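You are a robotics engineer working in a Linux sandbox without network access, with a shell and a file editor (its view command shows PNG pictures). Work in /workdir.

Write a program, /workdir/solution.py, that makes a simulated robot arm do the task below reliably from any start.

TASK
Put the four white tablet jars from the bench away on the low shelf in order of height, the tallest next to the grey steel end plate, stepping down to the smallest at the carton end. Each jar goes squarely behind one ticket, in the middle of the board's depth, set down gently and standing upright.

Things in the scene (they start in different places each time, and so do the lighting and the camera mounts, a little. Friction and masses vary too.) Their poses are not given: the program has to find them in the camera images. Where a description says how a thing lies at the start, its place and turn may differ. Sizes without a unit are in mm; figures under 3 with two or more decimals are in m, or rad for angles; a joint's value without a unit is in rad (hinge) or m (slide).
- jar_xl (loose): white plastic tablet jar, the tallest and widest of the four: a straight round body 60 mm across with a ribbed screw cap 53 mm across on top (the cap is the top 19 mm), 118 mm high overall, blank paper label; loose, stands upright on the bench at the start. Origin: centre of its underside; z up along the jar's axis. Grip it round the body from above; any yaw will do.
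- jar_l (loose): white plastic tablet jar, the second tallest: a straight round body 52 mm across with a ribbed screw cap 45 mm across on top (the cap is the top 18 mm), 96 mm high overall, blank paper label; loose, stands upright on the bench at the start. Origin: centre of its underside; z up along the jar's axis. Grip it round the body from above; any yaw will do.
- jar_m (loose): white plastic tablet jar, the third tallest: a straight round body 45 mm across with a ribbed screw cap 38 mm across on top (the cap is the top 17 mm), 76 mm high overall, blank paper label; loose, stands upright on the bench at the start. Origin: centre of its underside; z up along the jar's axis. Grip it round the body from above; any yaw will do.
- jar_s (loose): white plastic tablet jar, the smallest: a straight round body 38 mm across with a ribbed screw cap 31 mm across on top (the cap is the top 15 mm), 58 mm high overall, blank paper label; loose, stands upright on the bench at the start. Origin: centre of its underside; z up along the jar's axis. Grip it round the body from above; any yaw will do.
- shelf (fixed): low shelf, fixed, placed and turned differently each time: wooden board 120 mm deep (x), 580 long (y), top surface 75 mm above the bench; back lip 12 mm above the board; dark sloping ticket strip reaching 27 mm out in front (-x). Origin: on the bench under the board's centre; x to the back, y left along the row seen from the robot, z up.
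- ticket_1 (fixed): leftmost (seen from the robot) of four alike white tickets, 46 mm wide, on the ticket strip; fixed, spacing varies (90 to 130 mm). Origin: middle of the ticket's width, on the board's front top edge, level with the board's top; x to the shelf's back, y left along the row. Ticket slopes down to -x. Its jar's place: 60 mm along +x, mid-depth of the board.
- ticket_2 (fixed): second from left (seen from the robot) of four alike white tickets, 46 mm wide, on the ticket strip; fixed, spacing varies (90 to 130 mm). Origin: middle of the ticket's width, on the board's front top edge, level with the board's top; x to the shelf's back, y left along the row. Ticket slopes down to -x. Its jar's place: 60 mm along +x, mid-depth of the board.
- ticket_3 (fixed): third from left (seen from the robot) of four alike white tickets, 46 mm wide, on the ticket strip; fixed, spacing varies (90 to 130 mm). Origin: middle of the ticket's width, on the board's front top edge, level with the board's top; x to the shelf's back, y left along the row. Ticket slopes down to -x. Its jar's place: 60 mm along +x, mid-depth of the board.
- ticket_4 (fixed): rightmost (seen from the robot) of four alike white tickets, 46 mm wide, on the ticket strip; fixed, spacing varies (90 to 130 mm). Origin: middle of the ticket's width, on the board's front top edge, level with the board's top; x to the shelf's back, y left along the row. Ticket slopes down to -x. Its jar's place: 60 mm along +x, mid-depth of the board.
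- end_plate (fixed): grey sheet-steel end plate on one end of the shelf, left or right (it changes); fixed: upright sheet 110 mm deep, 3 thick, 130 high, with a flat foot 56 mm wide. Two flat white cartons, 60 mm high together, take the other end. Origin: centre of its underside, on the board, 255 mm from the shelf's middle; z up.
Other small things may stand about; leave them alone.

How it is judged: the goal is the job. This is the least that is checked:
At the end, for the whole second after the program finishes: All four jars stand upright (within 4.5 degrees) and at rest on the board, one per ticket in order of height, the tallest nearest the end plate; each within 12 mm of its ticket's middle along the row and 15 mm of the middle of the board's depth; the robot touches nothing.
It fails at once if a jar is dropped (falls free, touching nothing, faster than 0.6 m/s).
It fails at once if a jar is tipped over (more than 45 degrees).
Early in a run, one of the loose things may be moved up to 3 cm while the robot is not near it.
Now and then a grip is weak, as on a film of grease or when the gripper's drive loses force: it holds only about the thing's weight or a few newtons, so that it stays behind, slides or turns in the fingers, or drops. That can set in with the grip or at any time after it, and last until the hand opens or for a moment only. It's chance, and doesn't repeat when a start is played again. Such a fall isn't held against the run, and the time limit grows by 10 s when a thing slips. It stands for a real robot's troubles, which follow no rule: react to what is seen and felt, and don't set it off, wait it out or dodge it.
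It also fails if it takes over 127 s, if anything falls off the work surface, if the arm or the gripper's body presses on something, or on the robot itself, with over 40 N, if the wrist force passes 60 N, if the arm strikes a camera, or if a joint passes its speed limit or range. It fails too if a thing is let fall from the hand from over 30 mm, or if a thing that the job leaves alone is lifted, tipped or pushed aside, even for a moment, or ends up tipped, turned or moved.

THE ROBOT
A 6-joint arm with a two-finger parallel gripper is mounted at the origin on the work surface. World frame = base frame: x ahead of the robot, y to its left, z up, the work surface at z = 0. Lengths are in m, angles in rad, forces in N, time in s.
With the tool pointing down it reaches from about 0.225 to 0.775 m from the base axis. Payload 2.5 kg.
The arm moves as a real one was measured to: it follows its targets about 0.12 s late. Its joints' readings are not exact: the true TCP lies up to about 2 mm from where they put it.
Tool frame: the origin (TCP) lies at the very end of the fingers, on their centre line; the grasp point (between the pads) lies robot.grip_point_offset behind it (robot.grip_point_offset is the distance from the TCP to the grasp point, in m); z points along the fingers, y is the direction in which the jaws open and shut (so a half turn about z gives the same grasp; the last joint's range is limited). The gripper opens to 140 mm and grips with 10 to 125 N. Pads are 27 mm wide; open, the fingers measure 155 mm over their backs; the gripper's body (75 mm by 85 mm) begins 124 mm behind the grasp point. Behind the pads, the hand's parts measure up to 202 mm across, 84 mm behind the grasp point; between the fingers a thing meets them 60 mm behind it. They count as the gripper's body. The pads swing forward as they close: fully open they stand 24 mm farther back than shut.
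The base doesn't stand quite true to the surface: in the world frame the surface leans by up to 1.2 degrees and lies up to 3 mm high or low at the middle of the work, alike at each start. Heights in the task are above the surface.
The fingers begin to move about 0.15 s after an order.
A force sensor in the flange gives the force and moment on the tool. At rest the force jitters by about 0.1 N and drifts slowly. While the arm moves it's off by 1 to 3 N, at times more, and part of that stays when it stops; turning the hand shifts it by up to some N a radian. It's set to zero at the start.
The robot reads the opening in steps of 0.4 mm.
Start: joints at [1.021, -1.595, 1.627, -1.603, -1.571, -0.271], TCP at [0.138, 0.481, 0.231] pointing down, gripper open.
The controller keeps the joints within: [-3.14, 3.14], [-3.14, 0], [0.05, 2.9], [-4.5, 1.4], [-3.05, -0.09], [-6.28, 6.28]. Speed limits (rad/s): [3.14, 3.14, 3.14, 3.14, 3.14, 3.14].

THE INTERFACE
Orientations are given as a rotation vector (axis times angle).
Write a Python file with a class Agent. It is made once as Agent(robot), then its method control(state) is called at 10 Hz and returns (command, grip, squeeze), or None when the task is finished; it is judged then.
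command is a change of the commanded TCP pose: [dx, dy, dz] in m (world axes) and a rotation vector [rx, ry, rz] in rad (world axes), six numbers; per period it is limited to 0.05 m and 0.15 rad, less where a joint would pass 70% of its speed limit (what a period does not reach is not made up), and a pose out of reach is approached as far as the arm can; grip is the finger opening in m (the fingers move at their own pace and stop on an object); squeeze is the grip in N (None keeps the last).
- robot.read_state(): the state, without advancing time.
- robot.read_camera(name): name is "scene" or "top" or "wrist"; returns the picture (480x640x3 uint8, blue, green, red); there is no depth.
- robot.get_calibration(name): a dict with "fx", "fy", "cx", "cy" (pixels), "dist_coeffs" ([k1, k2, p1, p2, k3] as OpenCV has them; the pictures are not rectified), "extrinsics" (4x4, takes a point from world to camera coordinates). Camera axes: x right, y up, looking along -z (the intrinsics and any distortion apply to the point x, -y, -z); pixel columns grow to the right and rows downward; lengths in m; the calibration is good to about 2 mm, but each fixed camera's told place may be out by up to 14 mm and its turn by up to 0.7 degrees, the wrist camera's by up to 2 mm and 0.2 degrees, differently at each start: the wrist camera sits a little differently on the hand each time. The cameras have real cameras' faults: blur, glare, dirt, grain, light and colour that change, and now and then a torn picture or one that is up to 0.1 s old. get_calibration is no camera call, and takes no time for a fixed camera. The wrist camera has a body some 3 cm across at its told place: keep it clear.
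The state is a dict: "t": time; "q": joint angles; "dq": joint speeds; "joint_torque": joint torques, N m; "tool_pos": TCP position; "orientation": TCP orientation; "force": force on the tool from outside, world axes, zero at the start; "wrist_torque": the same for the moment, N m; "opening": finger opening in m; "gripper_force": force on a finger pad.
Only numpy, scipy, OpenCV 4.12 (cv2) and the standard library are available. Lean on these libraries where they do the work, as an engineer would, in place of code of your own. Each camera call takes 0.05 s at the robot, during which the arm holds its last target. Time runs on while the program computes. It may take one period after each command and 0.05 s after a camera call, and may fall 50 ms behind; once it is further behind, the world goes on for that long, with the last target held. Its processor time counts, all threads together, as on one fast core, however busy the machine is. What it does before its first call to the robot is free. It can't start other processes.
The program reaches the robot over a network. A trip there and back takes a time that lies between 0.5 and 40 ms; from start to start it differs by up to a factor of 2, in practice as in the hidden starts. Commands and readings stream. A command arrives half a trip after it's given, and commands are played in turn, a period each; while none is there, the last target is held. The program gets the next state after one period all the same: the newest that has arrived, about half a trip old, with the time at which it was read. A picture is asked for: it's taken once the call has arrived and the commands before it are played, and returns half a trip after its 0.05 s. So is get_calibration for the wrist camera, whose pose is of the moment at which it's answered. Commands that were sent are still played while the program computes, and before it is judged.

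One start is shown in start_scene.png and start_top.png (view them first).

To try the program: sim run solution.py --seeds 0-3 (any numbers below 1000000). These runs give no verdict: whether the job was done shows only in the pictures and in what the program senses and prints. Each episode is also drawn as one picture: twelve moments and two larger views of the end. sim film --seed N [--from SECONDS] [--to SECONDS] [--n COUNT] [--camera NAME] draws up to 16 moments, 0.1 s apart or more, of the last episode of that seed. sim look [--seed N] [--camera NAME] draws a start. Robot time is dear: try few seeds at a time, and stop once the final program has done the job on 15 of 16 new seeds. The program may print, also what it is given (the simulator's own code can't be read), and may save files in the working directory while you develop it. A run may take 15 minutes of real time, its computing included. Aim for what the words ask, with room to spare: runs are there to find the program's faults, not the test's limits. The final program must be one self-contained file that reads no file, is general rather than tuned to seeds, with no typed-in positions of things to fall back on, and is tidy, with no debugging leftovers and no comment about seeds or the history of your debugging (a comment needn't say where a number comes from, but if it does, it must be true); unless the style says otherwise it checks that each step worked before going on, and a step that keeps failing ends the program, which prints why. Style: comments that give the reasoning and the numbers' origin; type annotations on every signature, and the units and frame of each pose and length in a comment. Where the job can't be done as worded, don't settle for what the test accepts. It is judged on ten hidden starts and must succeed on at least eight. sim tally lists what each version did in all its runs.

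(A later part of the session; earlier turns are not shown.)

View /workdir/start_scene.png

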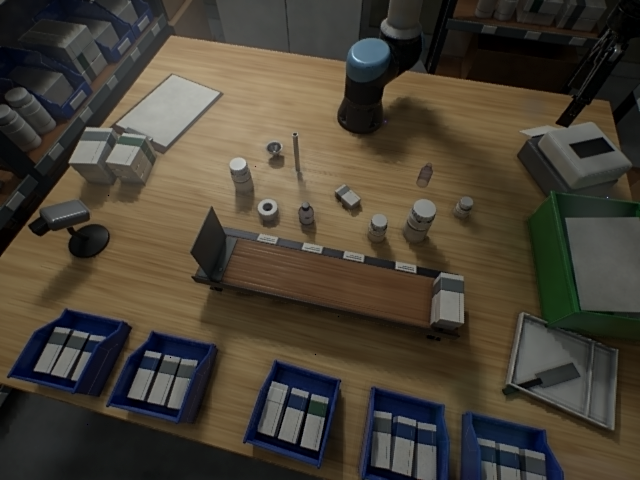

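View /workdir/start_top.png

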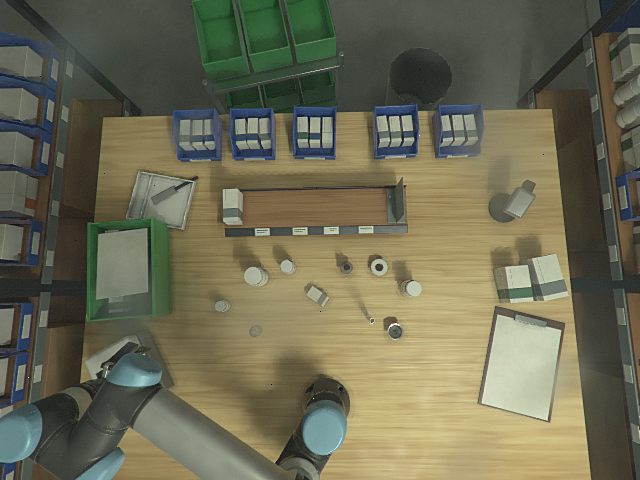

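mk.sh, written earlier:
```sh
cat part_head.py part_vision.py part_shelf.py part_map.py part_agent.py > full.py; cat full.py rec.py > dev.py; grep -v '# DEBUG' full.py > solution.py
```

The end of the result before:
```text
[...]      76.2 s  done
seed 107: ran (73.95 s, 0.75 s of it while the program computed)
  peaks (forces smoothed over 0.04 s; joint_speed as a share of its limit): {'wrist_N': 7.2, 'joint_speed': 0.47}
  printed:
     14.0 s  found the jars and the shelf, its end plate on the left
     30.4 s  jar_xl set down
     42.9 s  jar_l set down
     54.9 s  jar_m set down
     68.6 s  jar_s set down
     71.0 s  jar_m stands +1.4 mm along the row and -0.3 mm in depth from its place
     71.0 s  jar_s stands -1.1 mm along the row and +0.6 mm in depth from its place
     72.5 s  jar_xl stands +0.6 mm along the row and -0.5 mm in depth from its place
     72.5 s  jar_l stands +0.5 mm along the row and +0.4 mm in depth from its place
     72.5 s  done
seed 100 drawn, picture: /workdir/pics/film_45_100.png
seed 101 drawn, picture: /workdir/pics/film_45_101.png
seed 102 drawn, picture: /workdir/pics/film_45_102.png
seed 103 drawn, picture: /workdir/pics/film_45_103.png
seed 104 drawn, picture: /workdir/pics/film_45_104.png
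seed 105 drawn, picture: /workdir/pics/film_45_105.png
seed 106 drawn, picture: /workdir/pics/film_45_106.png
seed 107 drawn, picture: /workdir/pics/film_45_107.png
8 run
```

```bash
cd /workdir; sim run solution.py --seeds 108-115; python3 - <<'E'
import cv2,glob,numpy as np
for name,r in (('e1',range(100,108)),('e2',range(108,116))):
    I=[cv2.resize(cv2.imread(glob.glob(f'pics/film_*_{s}.png')[-1])[675:],None,fx=.8,fy=.8,interpolation=cv2.INTER_AREA) for s in r]
    cv2.imwrite(name+'.png',np.vstack([np.hstack(I[i:i+2]) for i in range(0,8,2)]))
E
```

View /workdir/e1.png

View /workdir/e2.png

```text
seed 108: ran (72.84 s, 0.77 s of it while the program computed)
  peaks (forces smoothed over 0.04 s; joint_speed as a share of its limit): {'wrist_N': 6.27, 'joint_speed': 0.38}
  printed:
     14.2 s  found the jars and the shelf, its end plate on the left
     27.2 s  jar_xl set down
     33.9 s  weak grip on jar_l (12 N, slid 11 mm): gripping again
     41.8 s  jar_l set down
     53.6 s  jar_m set down
     67.6 s  jar_s set down
     69.9 s  jar_m stands -0.5 mm along the row and -1.9 mm in depth from its place
     69.9 s  jar_s stands +4.4 mm along the row and -1.5 mm in depth from its place
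     71.4 s  jar_xl stands +0.1 mm along the row and -2.5 mm in depth from its place
     71.4 s  jar_l stands +0.6 mm along the row and -1.6 mm in depth from its place
     71.4 s  done
seed 109: ran (77.22 s, 0.99 s of it while the program computed)
  peaks (forces smoothed over 0.04 s; joint_speed as a share of its limit): {'wrist_N': 6.55, 'joint_speed': 0.49}
  printed:
     14.0 s  found the jars and the shelf, its end plate on the right
     28.3 s  jar_xl set down
     42.2 s  jar_l set down
     56.5 s  jar_m set down
     71.9 s  jar_s set down
     74.2 s  jar_m stands +0.5 mm along the row and +0.4 mm in depth from its place
     74.2 s  jar_s stands +2.0 mm along the row and -0.2 mm in depth from its place
     75.7 s  jar_xl stands -0.6 mm along the row and -0.2 mm in depth from its place
     75.7 s  jar_l stands +0.9 mm along the row and +0.1 mm in depth from its place
     75.7 s  done
seed 110: ran (77.99 s, 0.82 s of it while the program computed)
  peaks (forces smoothed over 0.04 s; joint_speed as a share of its limit): {'wrist_N': 7.19, 'joint_speed': 0.63}
  printed:
     14.1 s  found the jars and the shelf, its end plate on the right
     27.6 s  jar_xl set down
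     43.2 s  jar_l set down
     57.7 s  jar_m set down
     72.6 s  jar_s set down
     74.9 s  jar_m stands +0.6 mm along the row and -1.0 mm in depth from its place
     74.9 s  jar_s stands -0.8 mm along the row and -2.0 mm in depth from its place
     76.5 s  jar_xl stands -1.3 mm along the row and -0.9 mm in depth from its place
     76.5 s  jar_l stands +0.2 mm along the row and -1.6 mm in depth from its place
     76.5 s  done
seed 111: ran (30.23 s, 0.94 s of it while the program computed)
  peaks (forces smoothed over 0.04 s; joint_speed as a share of its limit): {'wrist_N': 1.53, 'joint_speed': 0.26}
  printed:
     14.2 s  the survey failed: jar_s not found
     28.4 s  the survey failed: jar_s not found
     28.4 s  giving up: two surveys failed
seed 112: ran (74.72 s, 0.87 s of it while the program computed)
  peaks (forces smoothed over 0.04 s; joint_speed as a share of its limit): {'wrist_N': 8.96, 'joint_speed': 0.45}
  printed:
     14.2 s  found the jars and the shelf, its end plate on the left
     27.5 s  jar_xl set down
     42.1 s  jar_l set down
     56.0 s  jar_m set down
     69.6 s  jar_s set down
     71.8 s  jar_m stands -1.6 mm along the row and -0.1 mm in depth from its place
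     71.8 s  jar_s stands -1.1 mm along the row and +0.8 mm in depth from its place
     73.2 s  jar_xl stands -0.9 mm along the row and -0.1 mm in depth from its place
     73.2 s  jar_l stands -0.4 mm along the row and +0.3 mm in depth from its place
     73.2 s  done
seed 113: ran (72.91 s, 1.02 s of it while the program computed)
  peaks (forces smoothed over 0.04 s; joint_speed as a share of its limit): {'wrist_N': 7.27, 'joint_speed': 0.4}
  printed:
     14.2 s  found the jars and the shelf, its end plate on the left
     29.2 s  jar_xl set down
     40.9 s  jar_l set down
     53.9 s  jar_m set down
     67.5 s  jar_s set down
     69.8 s  jar_m stands +1.8 mm along the row and +0.8 mm in depth from its place
     69.8 s  jar_s stands +1.0 mm along the row and +2.0 mm in depth from its place
     71.4 s  jar_xl stands +0.3 mm along the row and +0.7 mm in depth from its place
     71.4 s  jar_l stands +1.5 mm along the row and +1.6 mm in depth from its place
     71.4 s  done
seed 114: ran (80.34 s, 0.92 s of it while the program computed)
  peaks (forces smoothed over 0.04 s; joint_speed as a share of its limit): {'wrist_N': 18.93, 'joint_speed': 0.45}
  printed:
     14.5 s  found the jars and the shelf, its end plate on the left
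     27.4 s  jar_xl set down
     32.6 s  weak grip on jar_l (10 N, slid 0 mm): gripping again
     33.9 s  weak grip on jar_l (9 N, slid 0 mm): gripping again
     43.1 s  jar_l set down
     53.6 s  weak grip on jar_m (21 N, slid 5 mm): gripping again
     62.7 s  jar_m set down
     75.0 s  jar_s set down
     77.3 s  jar_m stands +0.0 mm along the row and -1.0 mm in depth from its place
     77.3 s  jar_s stands -0.9 mm along the row and -0.0 mm in depth from its place
     78.8 s  jar_xl stands -1.4 mm along the row and -0.7 mm in depth from its place
     78.8 s  jar_l stands +0.6 mm along the row and -0.4 mm in depth from its place
     78.8 s  done
seed 115: ran (77.33 s, 0.71 s of it while the program computed)
  peaks (forces smoothed over 0.04 s; joint_speed as a share of its limit): {'wrist_N': 8.8, 'joint_speed': 0.53}
  printed:
     13.5 s  found the jars and the shelf, its end plate on the right
     23.3 s  weak grip on jar_xl (3 N, slid 12 mm): gripping again
     33.3 s  jar_xl set down
     48.4 s  jar_l set down
     60.2 s  jar_m set down
     72.3 s  jar_s set down
     74.5 s  jar_m stands +0.0 mm along the row and +1.3 mm in depth from its place
     74.5 s  jar_s stands +0.2 mm along the row and +0.8 mm in depth from its place
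     75.9 s  jar_xl stands -0.8 mm along the row and +1.1 mm in depth from its place
     75.9 s  jar_l stands -0.7 mm along the row and +0.8 mm in depth from its place
     75.9 s  done
seed 108 drawn, picture: /workdir/pics/film_53_108.png
seed 109 drawn, picture: /workdir/pics/film_53_109.png
seed 110 drawn, picture: /workdir/pics/film_53_110.png
seed 111 drawn, picture: /workdir/pics/film_53_111.png
seed 112 drawn, picture: /workdir/pics/film_53_112.png
seed 113 drawn, picture: /workdir/pics/film_53_113.png
seed 114 drawn, picture: /workdir/pics/film_53_114.png
seed 115 drawn, picture: /workdir/pics/film_53_115.png
8 run
```

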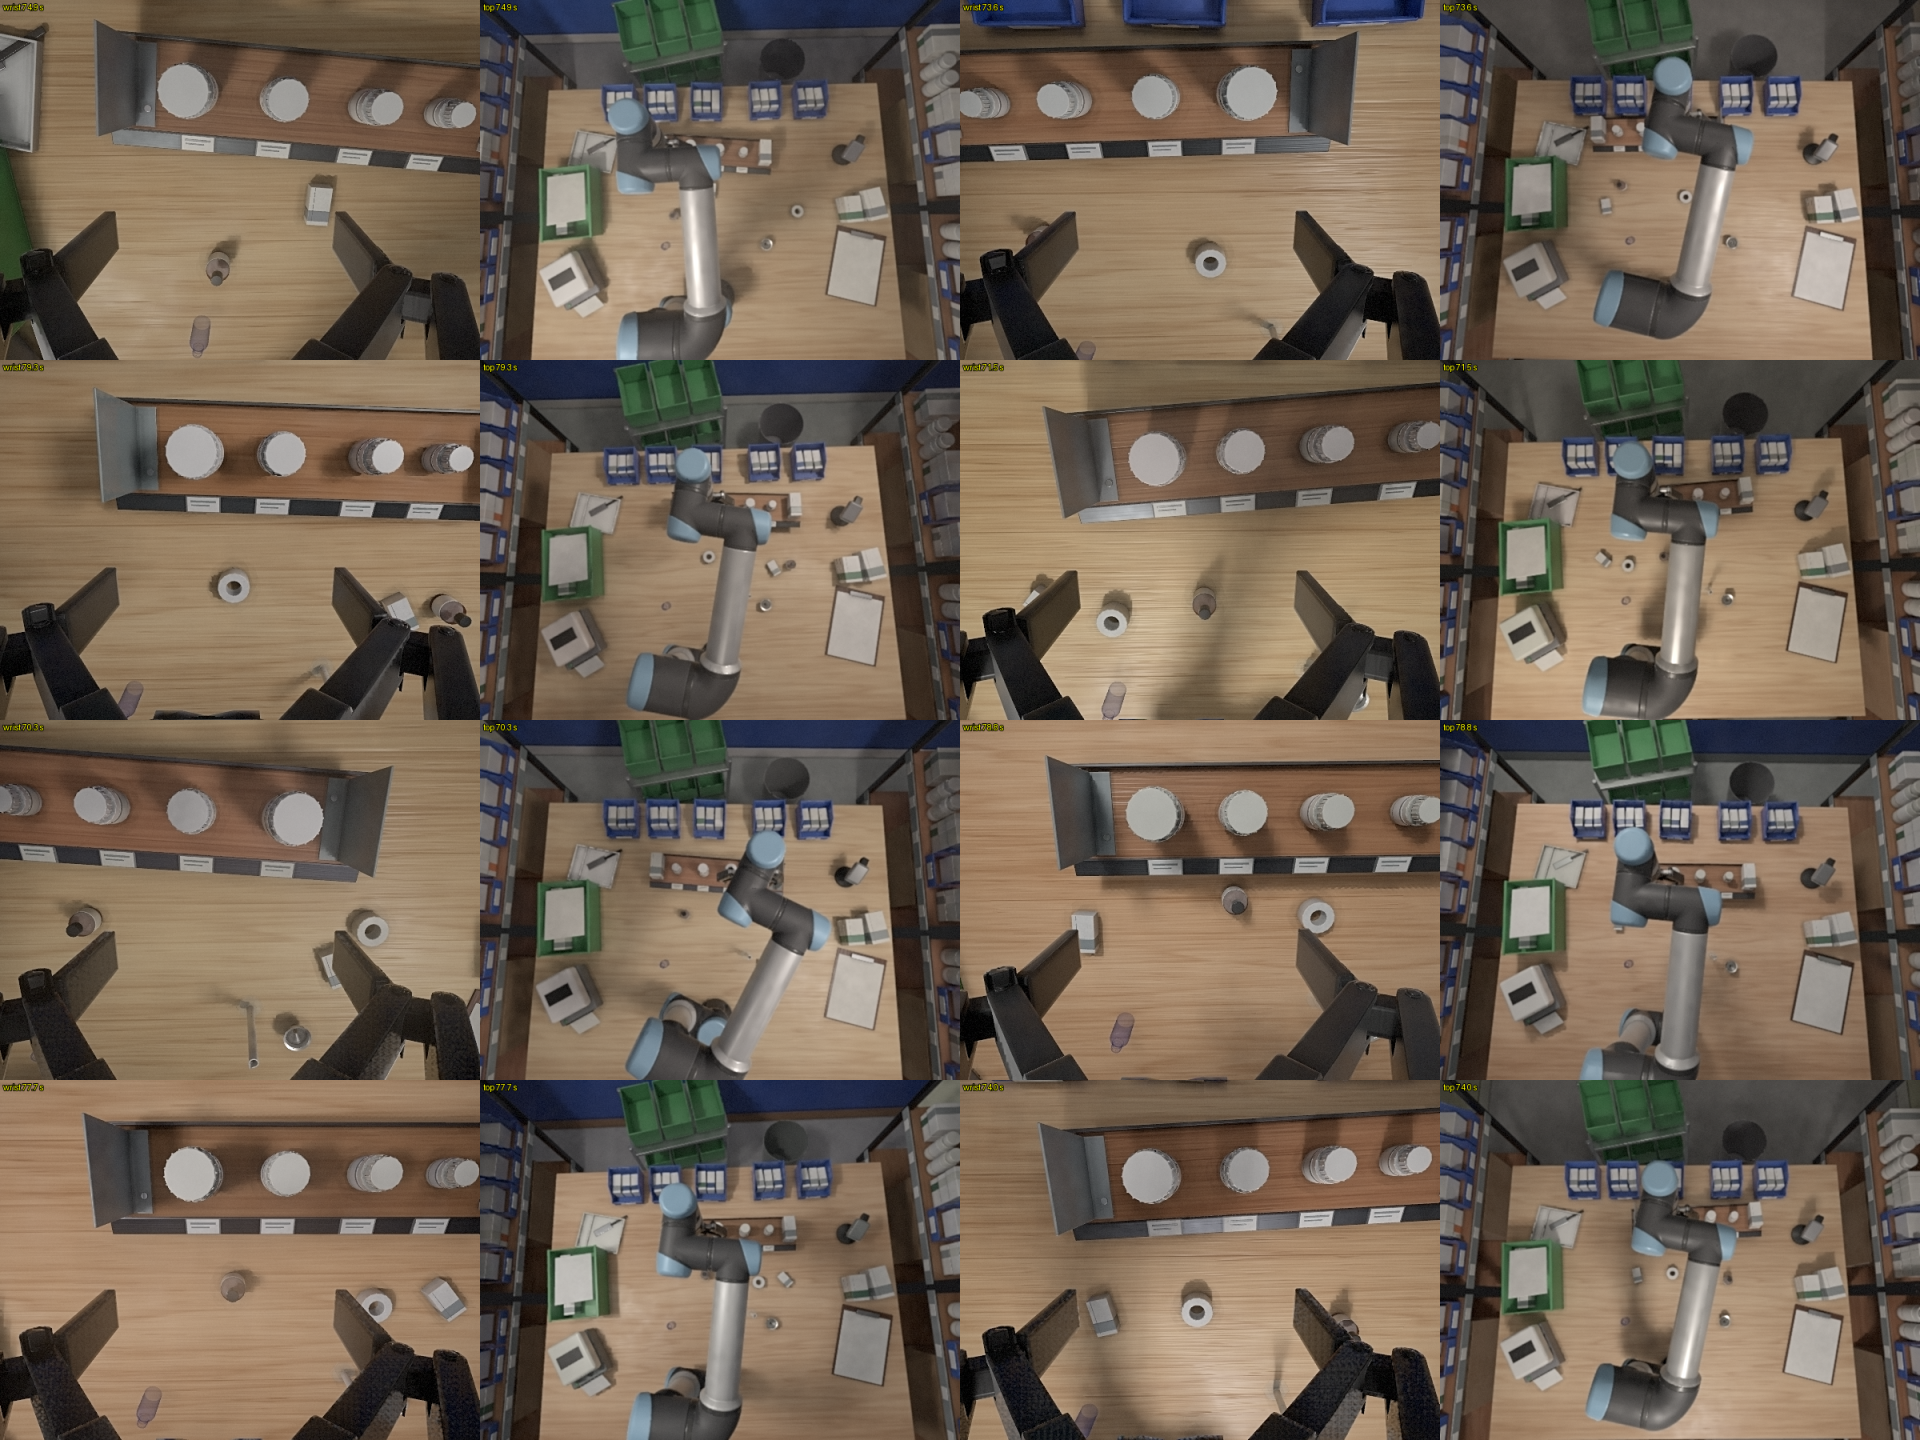

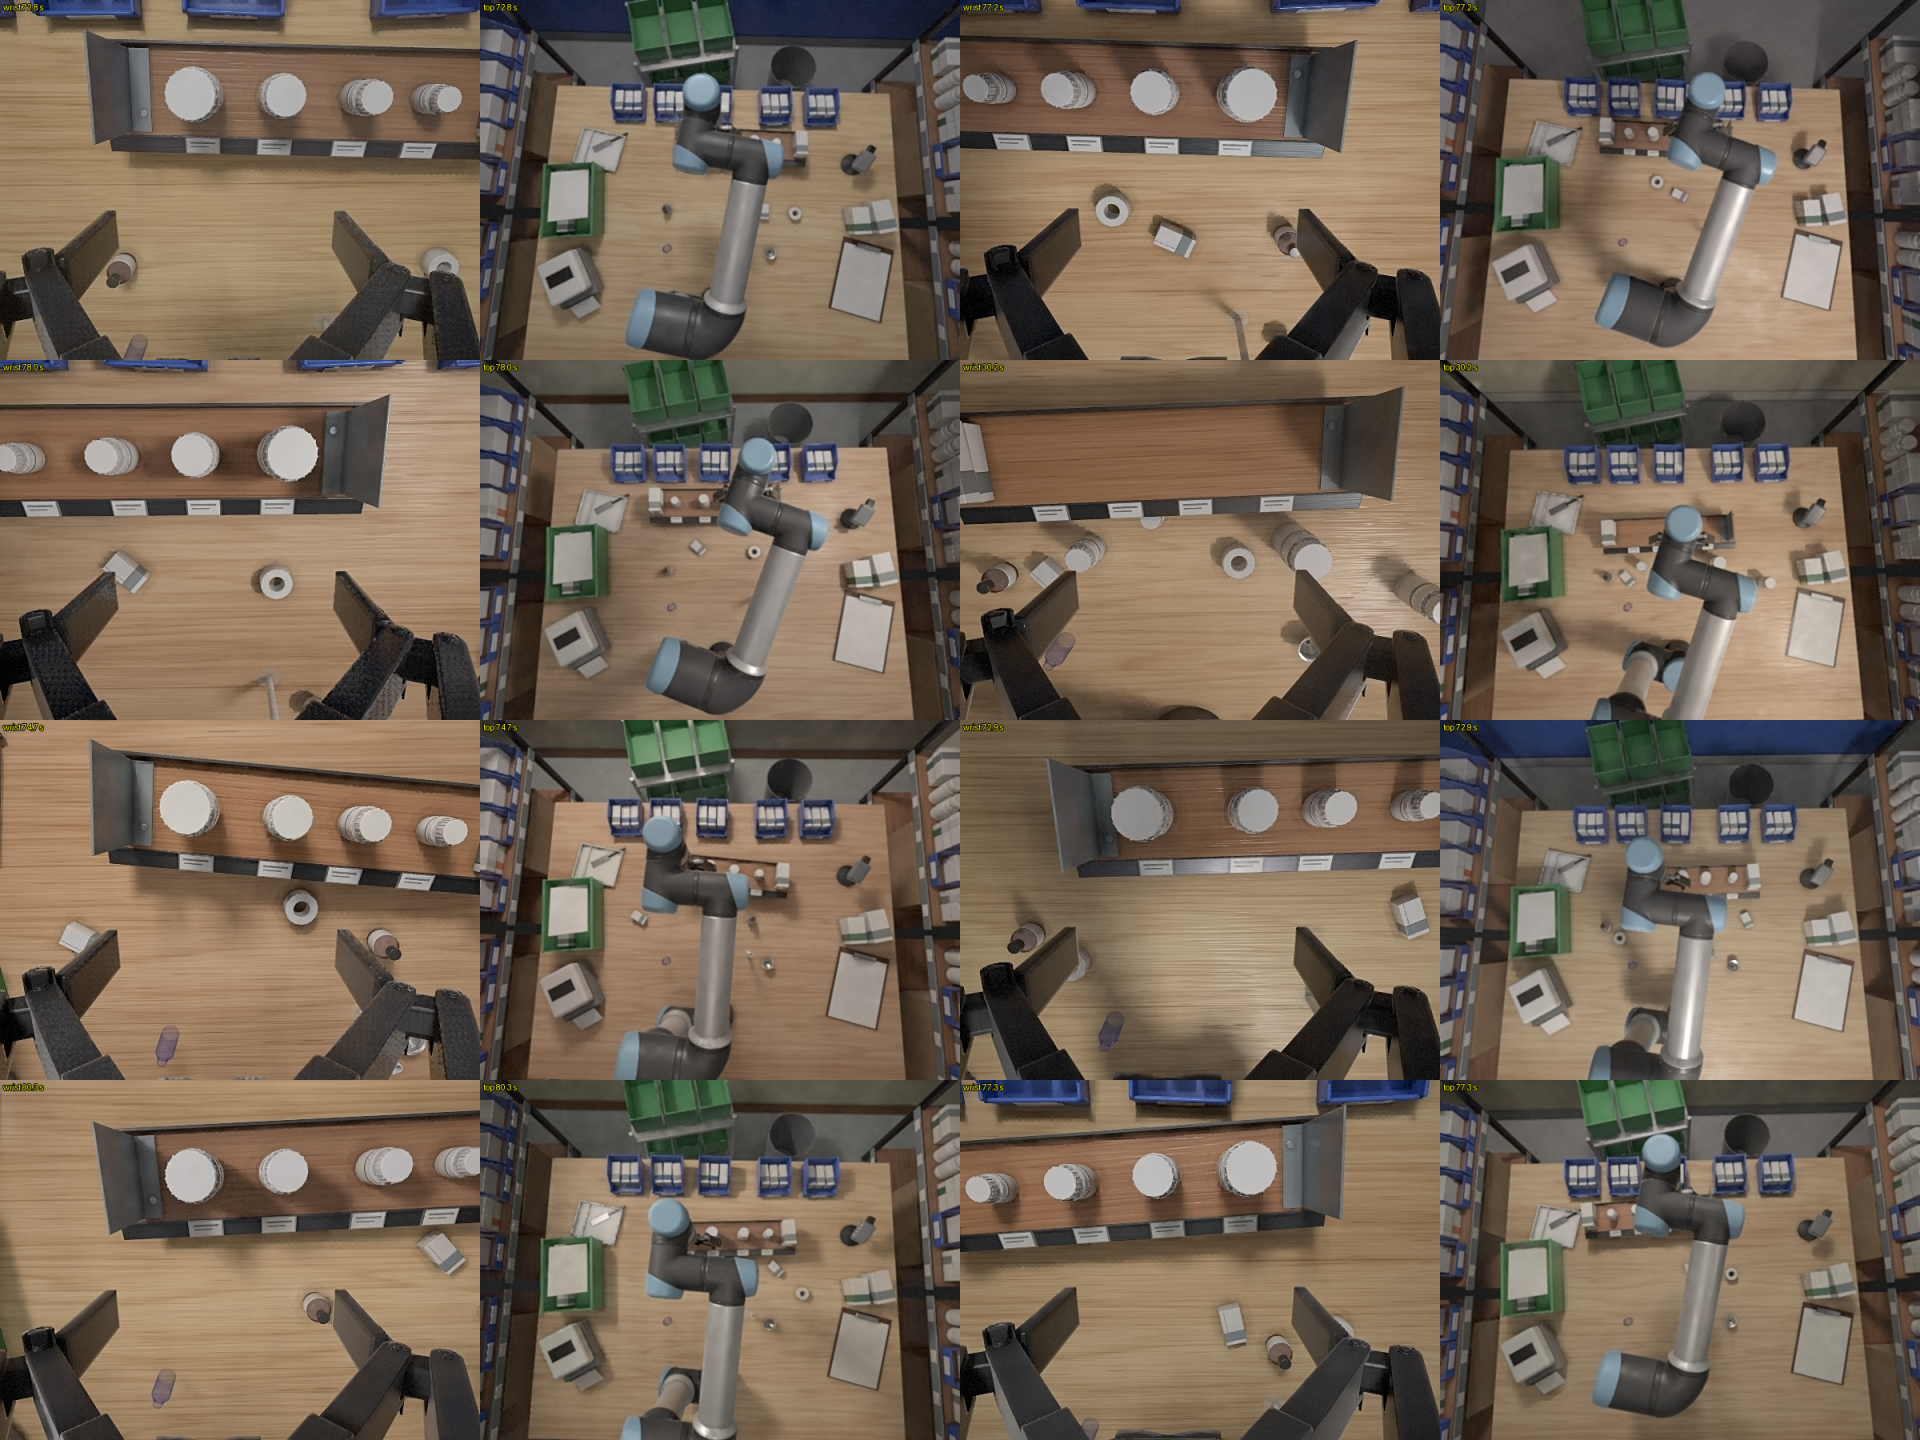

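```bash
cd /workdir; p=$(sim film --seed 111 --from 4.4 --to 22.5 --n 12 --camera wrist | sed 's/picture: //'); cp $p m.png; sim tally; mkdir -p dev && mv part_*.py t[0-9].py probe*.py dev*.py drop.py chk.py rec.py held.py last.py sv.py tr.py vis.py full.py mk.sh o.txt data e1.png e2.png m2.png m[0-9]*.png dev/ 2>/dev/null; ls
```

View /workdir/m.png

```text
version 1, probe0.py: 1 runs, on seeds 1; peak wrist force 0 N, highest fall 0 mm, largest shift of a thing to be left alone 0 mm
version 2, probe1.py: 4 runs, on seeds 0-3; peak wrist force 1 N, highest fall 0 mm, largest shift of a thing to be left alone 0 mm
version 3, dev.py: 2 runs, on seeds 0-1; peak wrist force 9 N, highest fall 0 mm, largest shift of a thing to be left alone 0 mm
version 4, dev.py: 4 runs, on seeds 2-5; peak wrist force 29 N, highest fall 0 mm, largest shift of a thing to be left alone 0 mm
version 5, dev.py: 6 runs, on seeds 4-9; peak wrist force 9 N, highest fall 0 mm, largest shift of a thing to be left alone 0 mm
version 6, devdrop.py: 1 runs, on seeds 5; peak wrist force 8 N, highest fall 77 mm, largest shift of a thing to be left alone 1 mm
version 7, devdrop.py: 3 runs, on seeds 5-7; peak wrist force 2 N, highest fall 0 mm, largest shift of a thing to be left alone 0 mm
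version 8, devdrop.py: 3 runs, on seeds 5-7; peak wrist force 8 N, highest fall 97 mm, largest shift of a thing to be left alone 4 mm
version 9, devdrop.py: 3 runs, on seeds 5,7-8; peak wrist force 44 N, highest fall 81 mm, largest shift of a thing to be left alone 3 mm
version 10, devdrop.py: 4 runs, on seeds 5,7,10-11; peak wrist force 10 N, highest fall 93 mm, largest shift of a thing to be left alone 7 mm
version 11, devchk.py: 6 runs, on seeds 12-17; peak wrist force 10 N, highest fall 0 mm, largest shift of a thing to be left alone 0 mm
version 12, solution.py as it stands: 16 runs, on seeds 100-115; peak wrist force 19 N, highest fall 0 mm, largest shift of a thing to be left alone 0 mm
dev
m.png
pics
solution.py
start_scene.png
start_top.png
```

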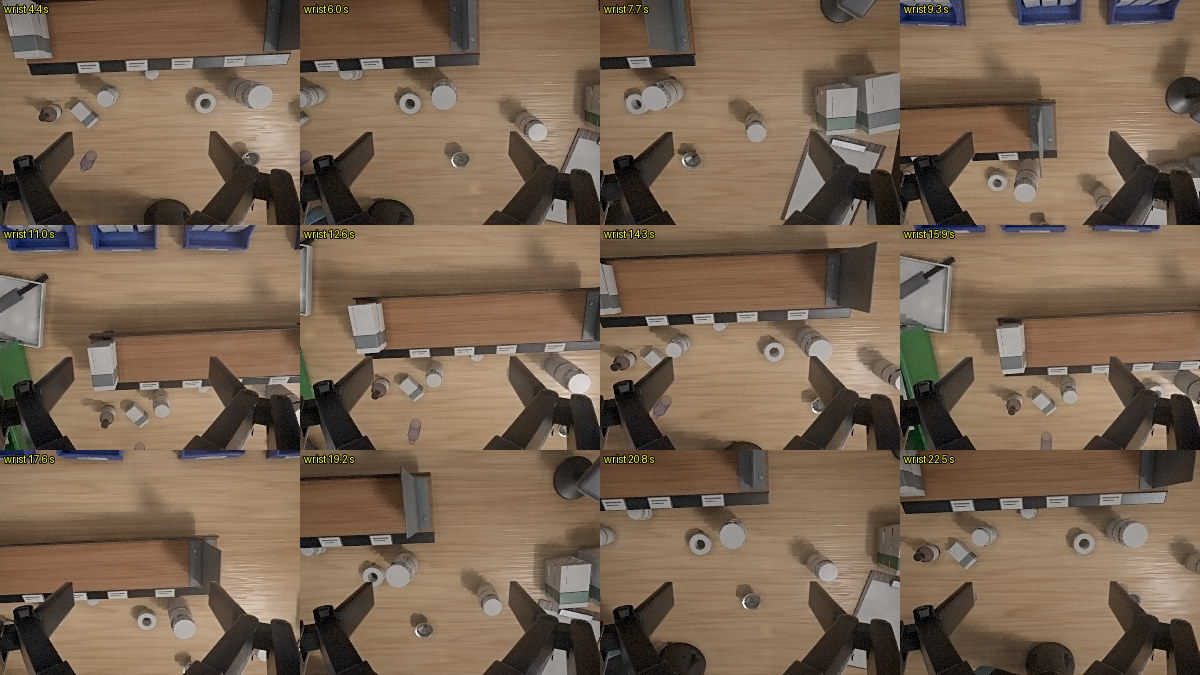

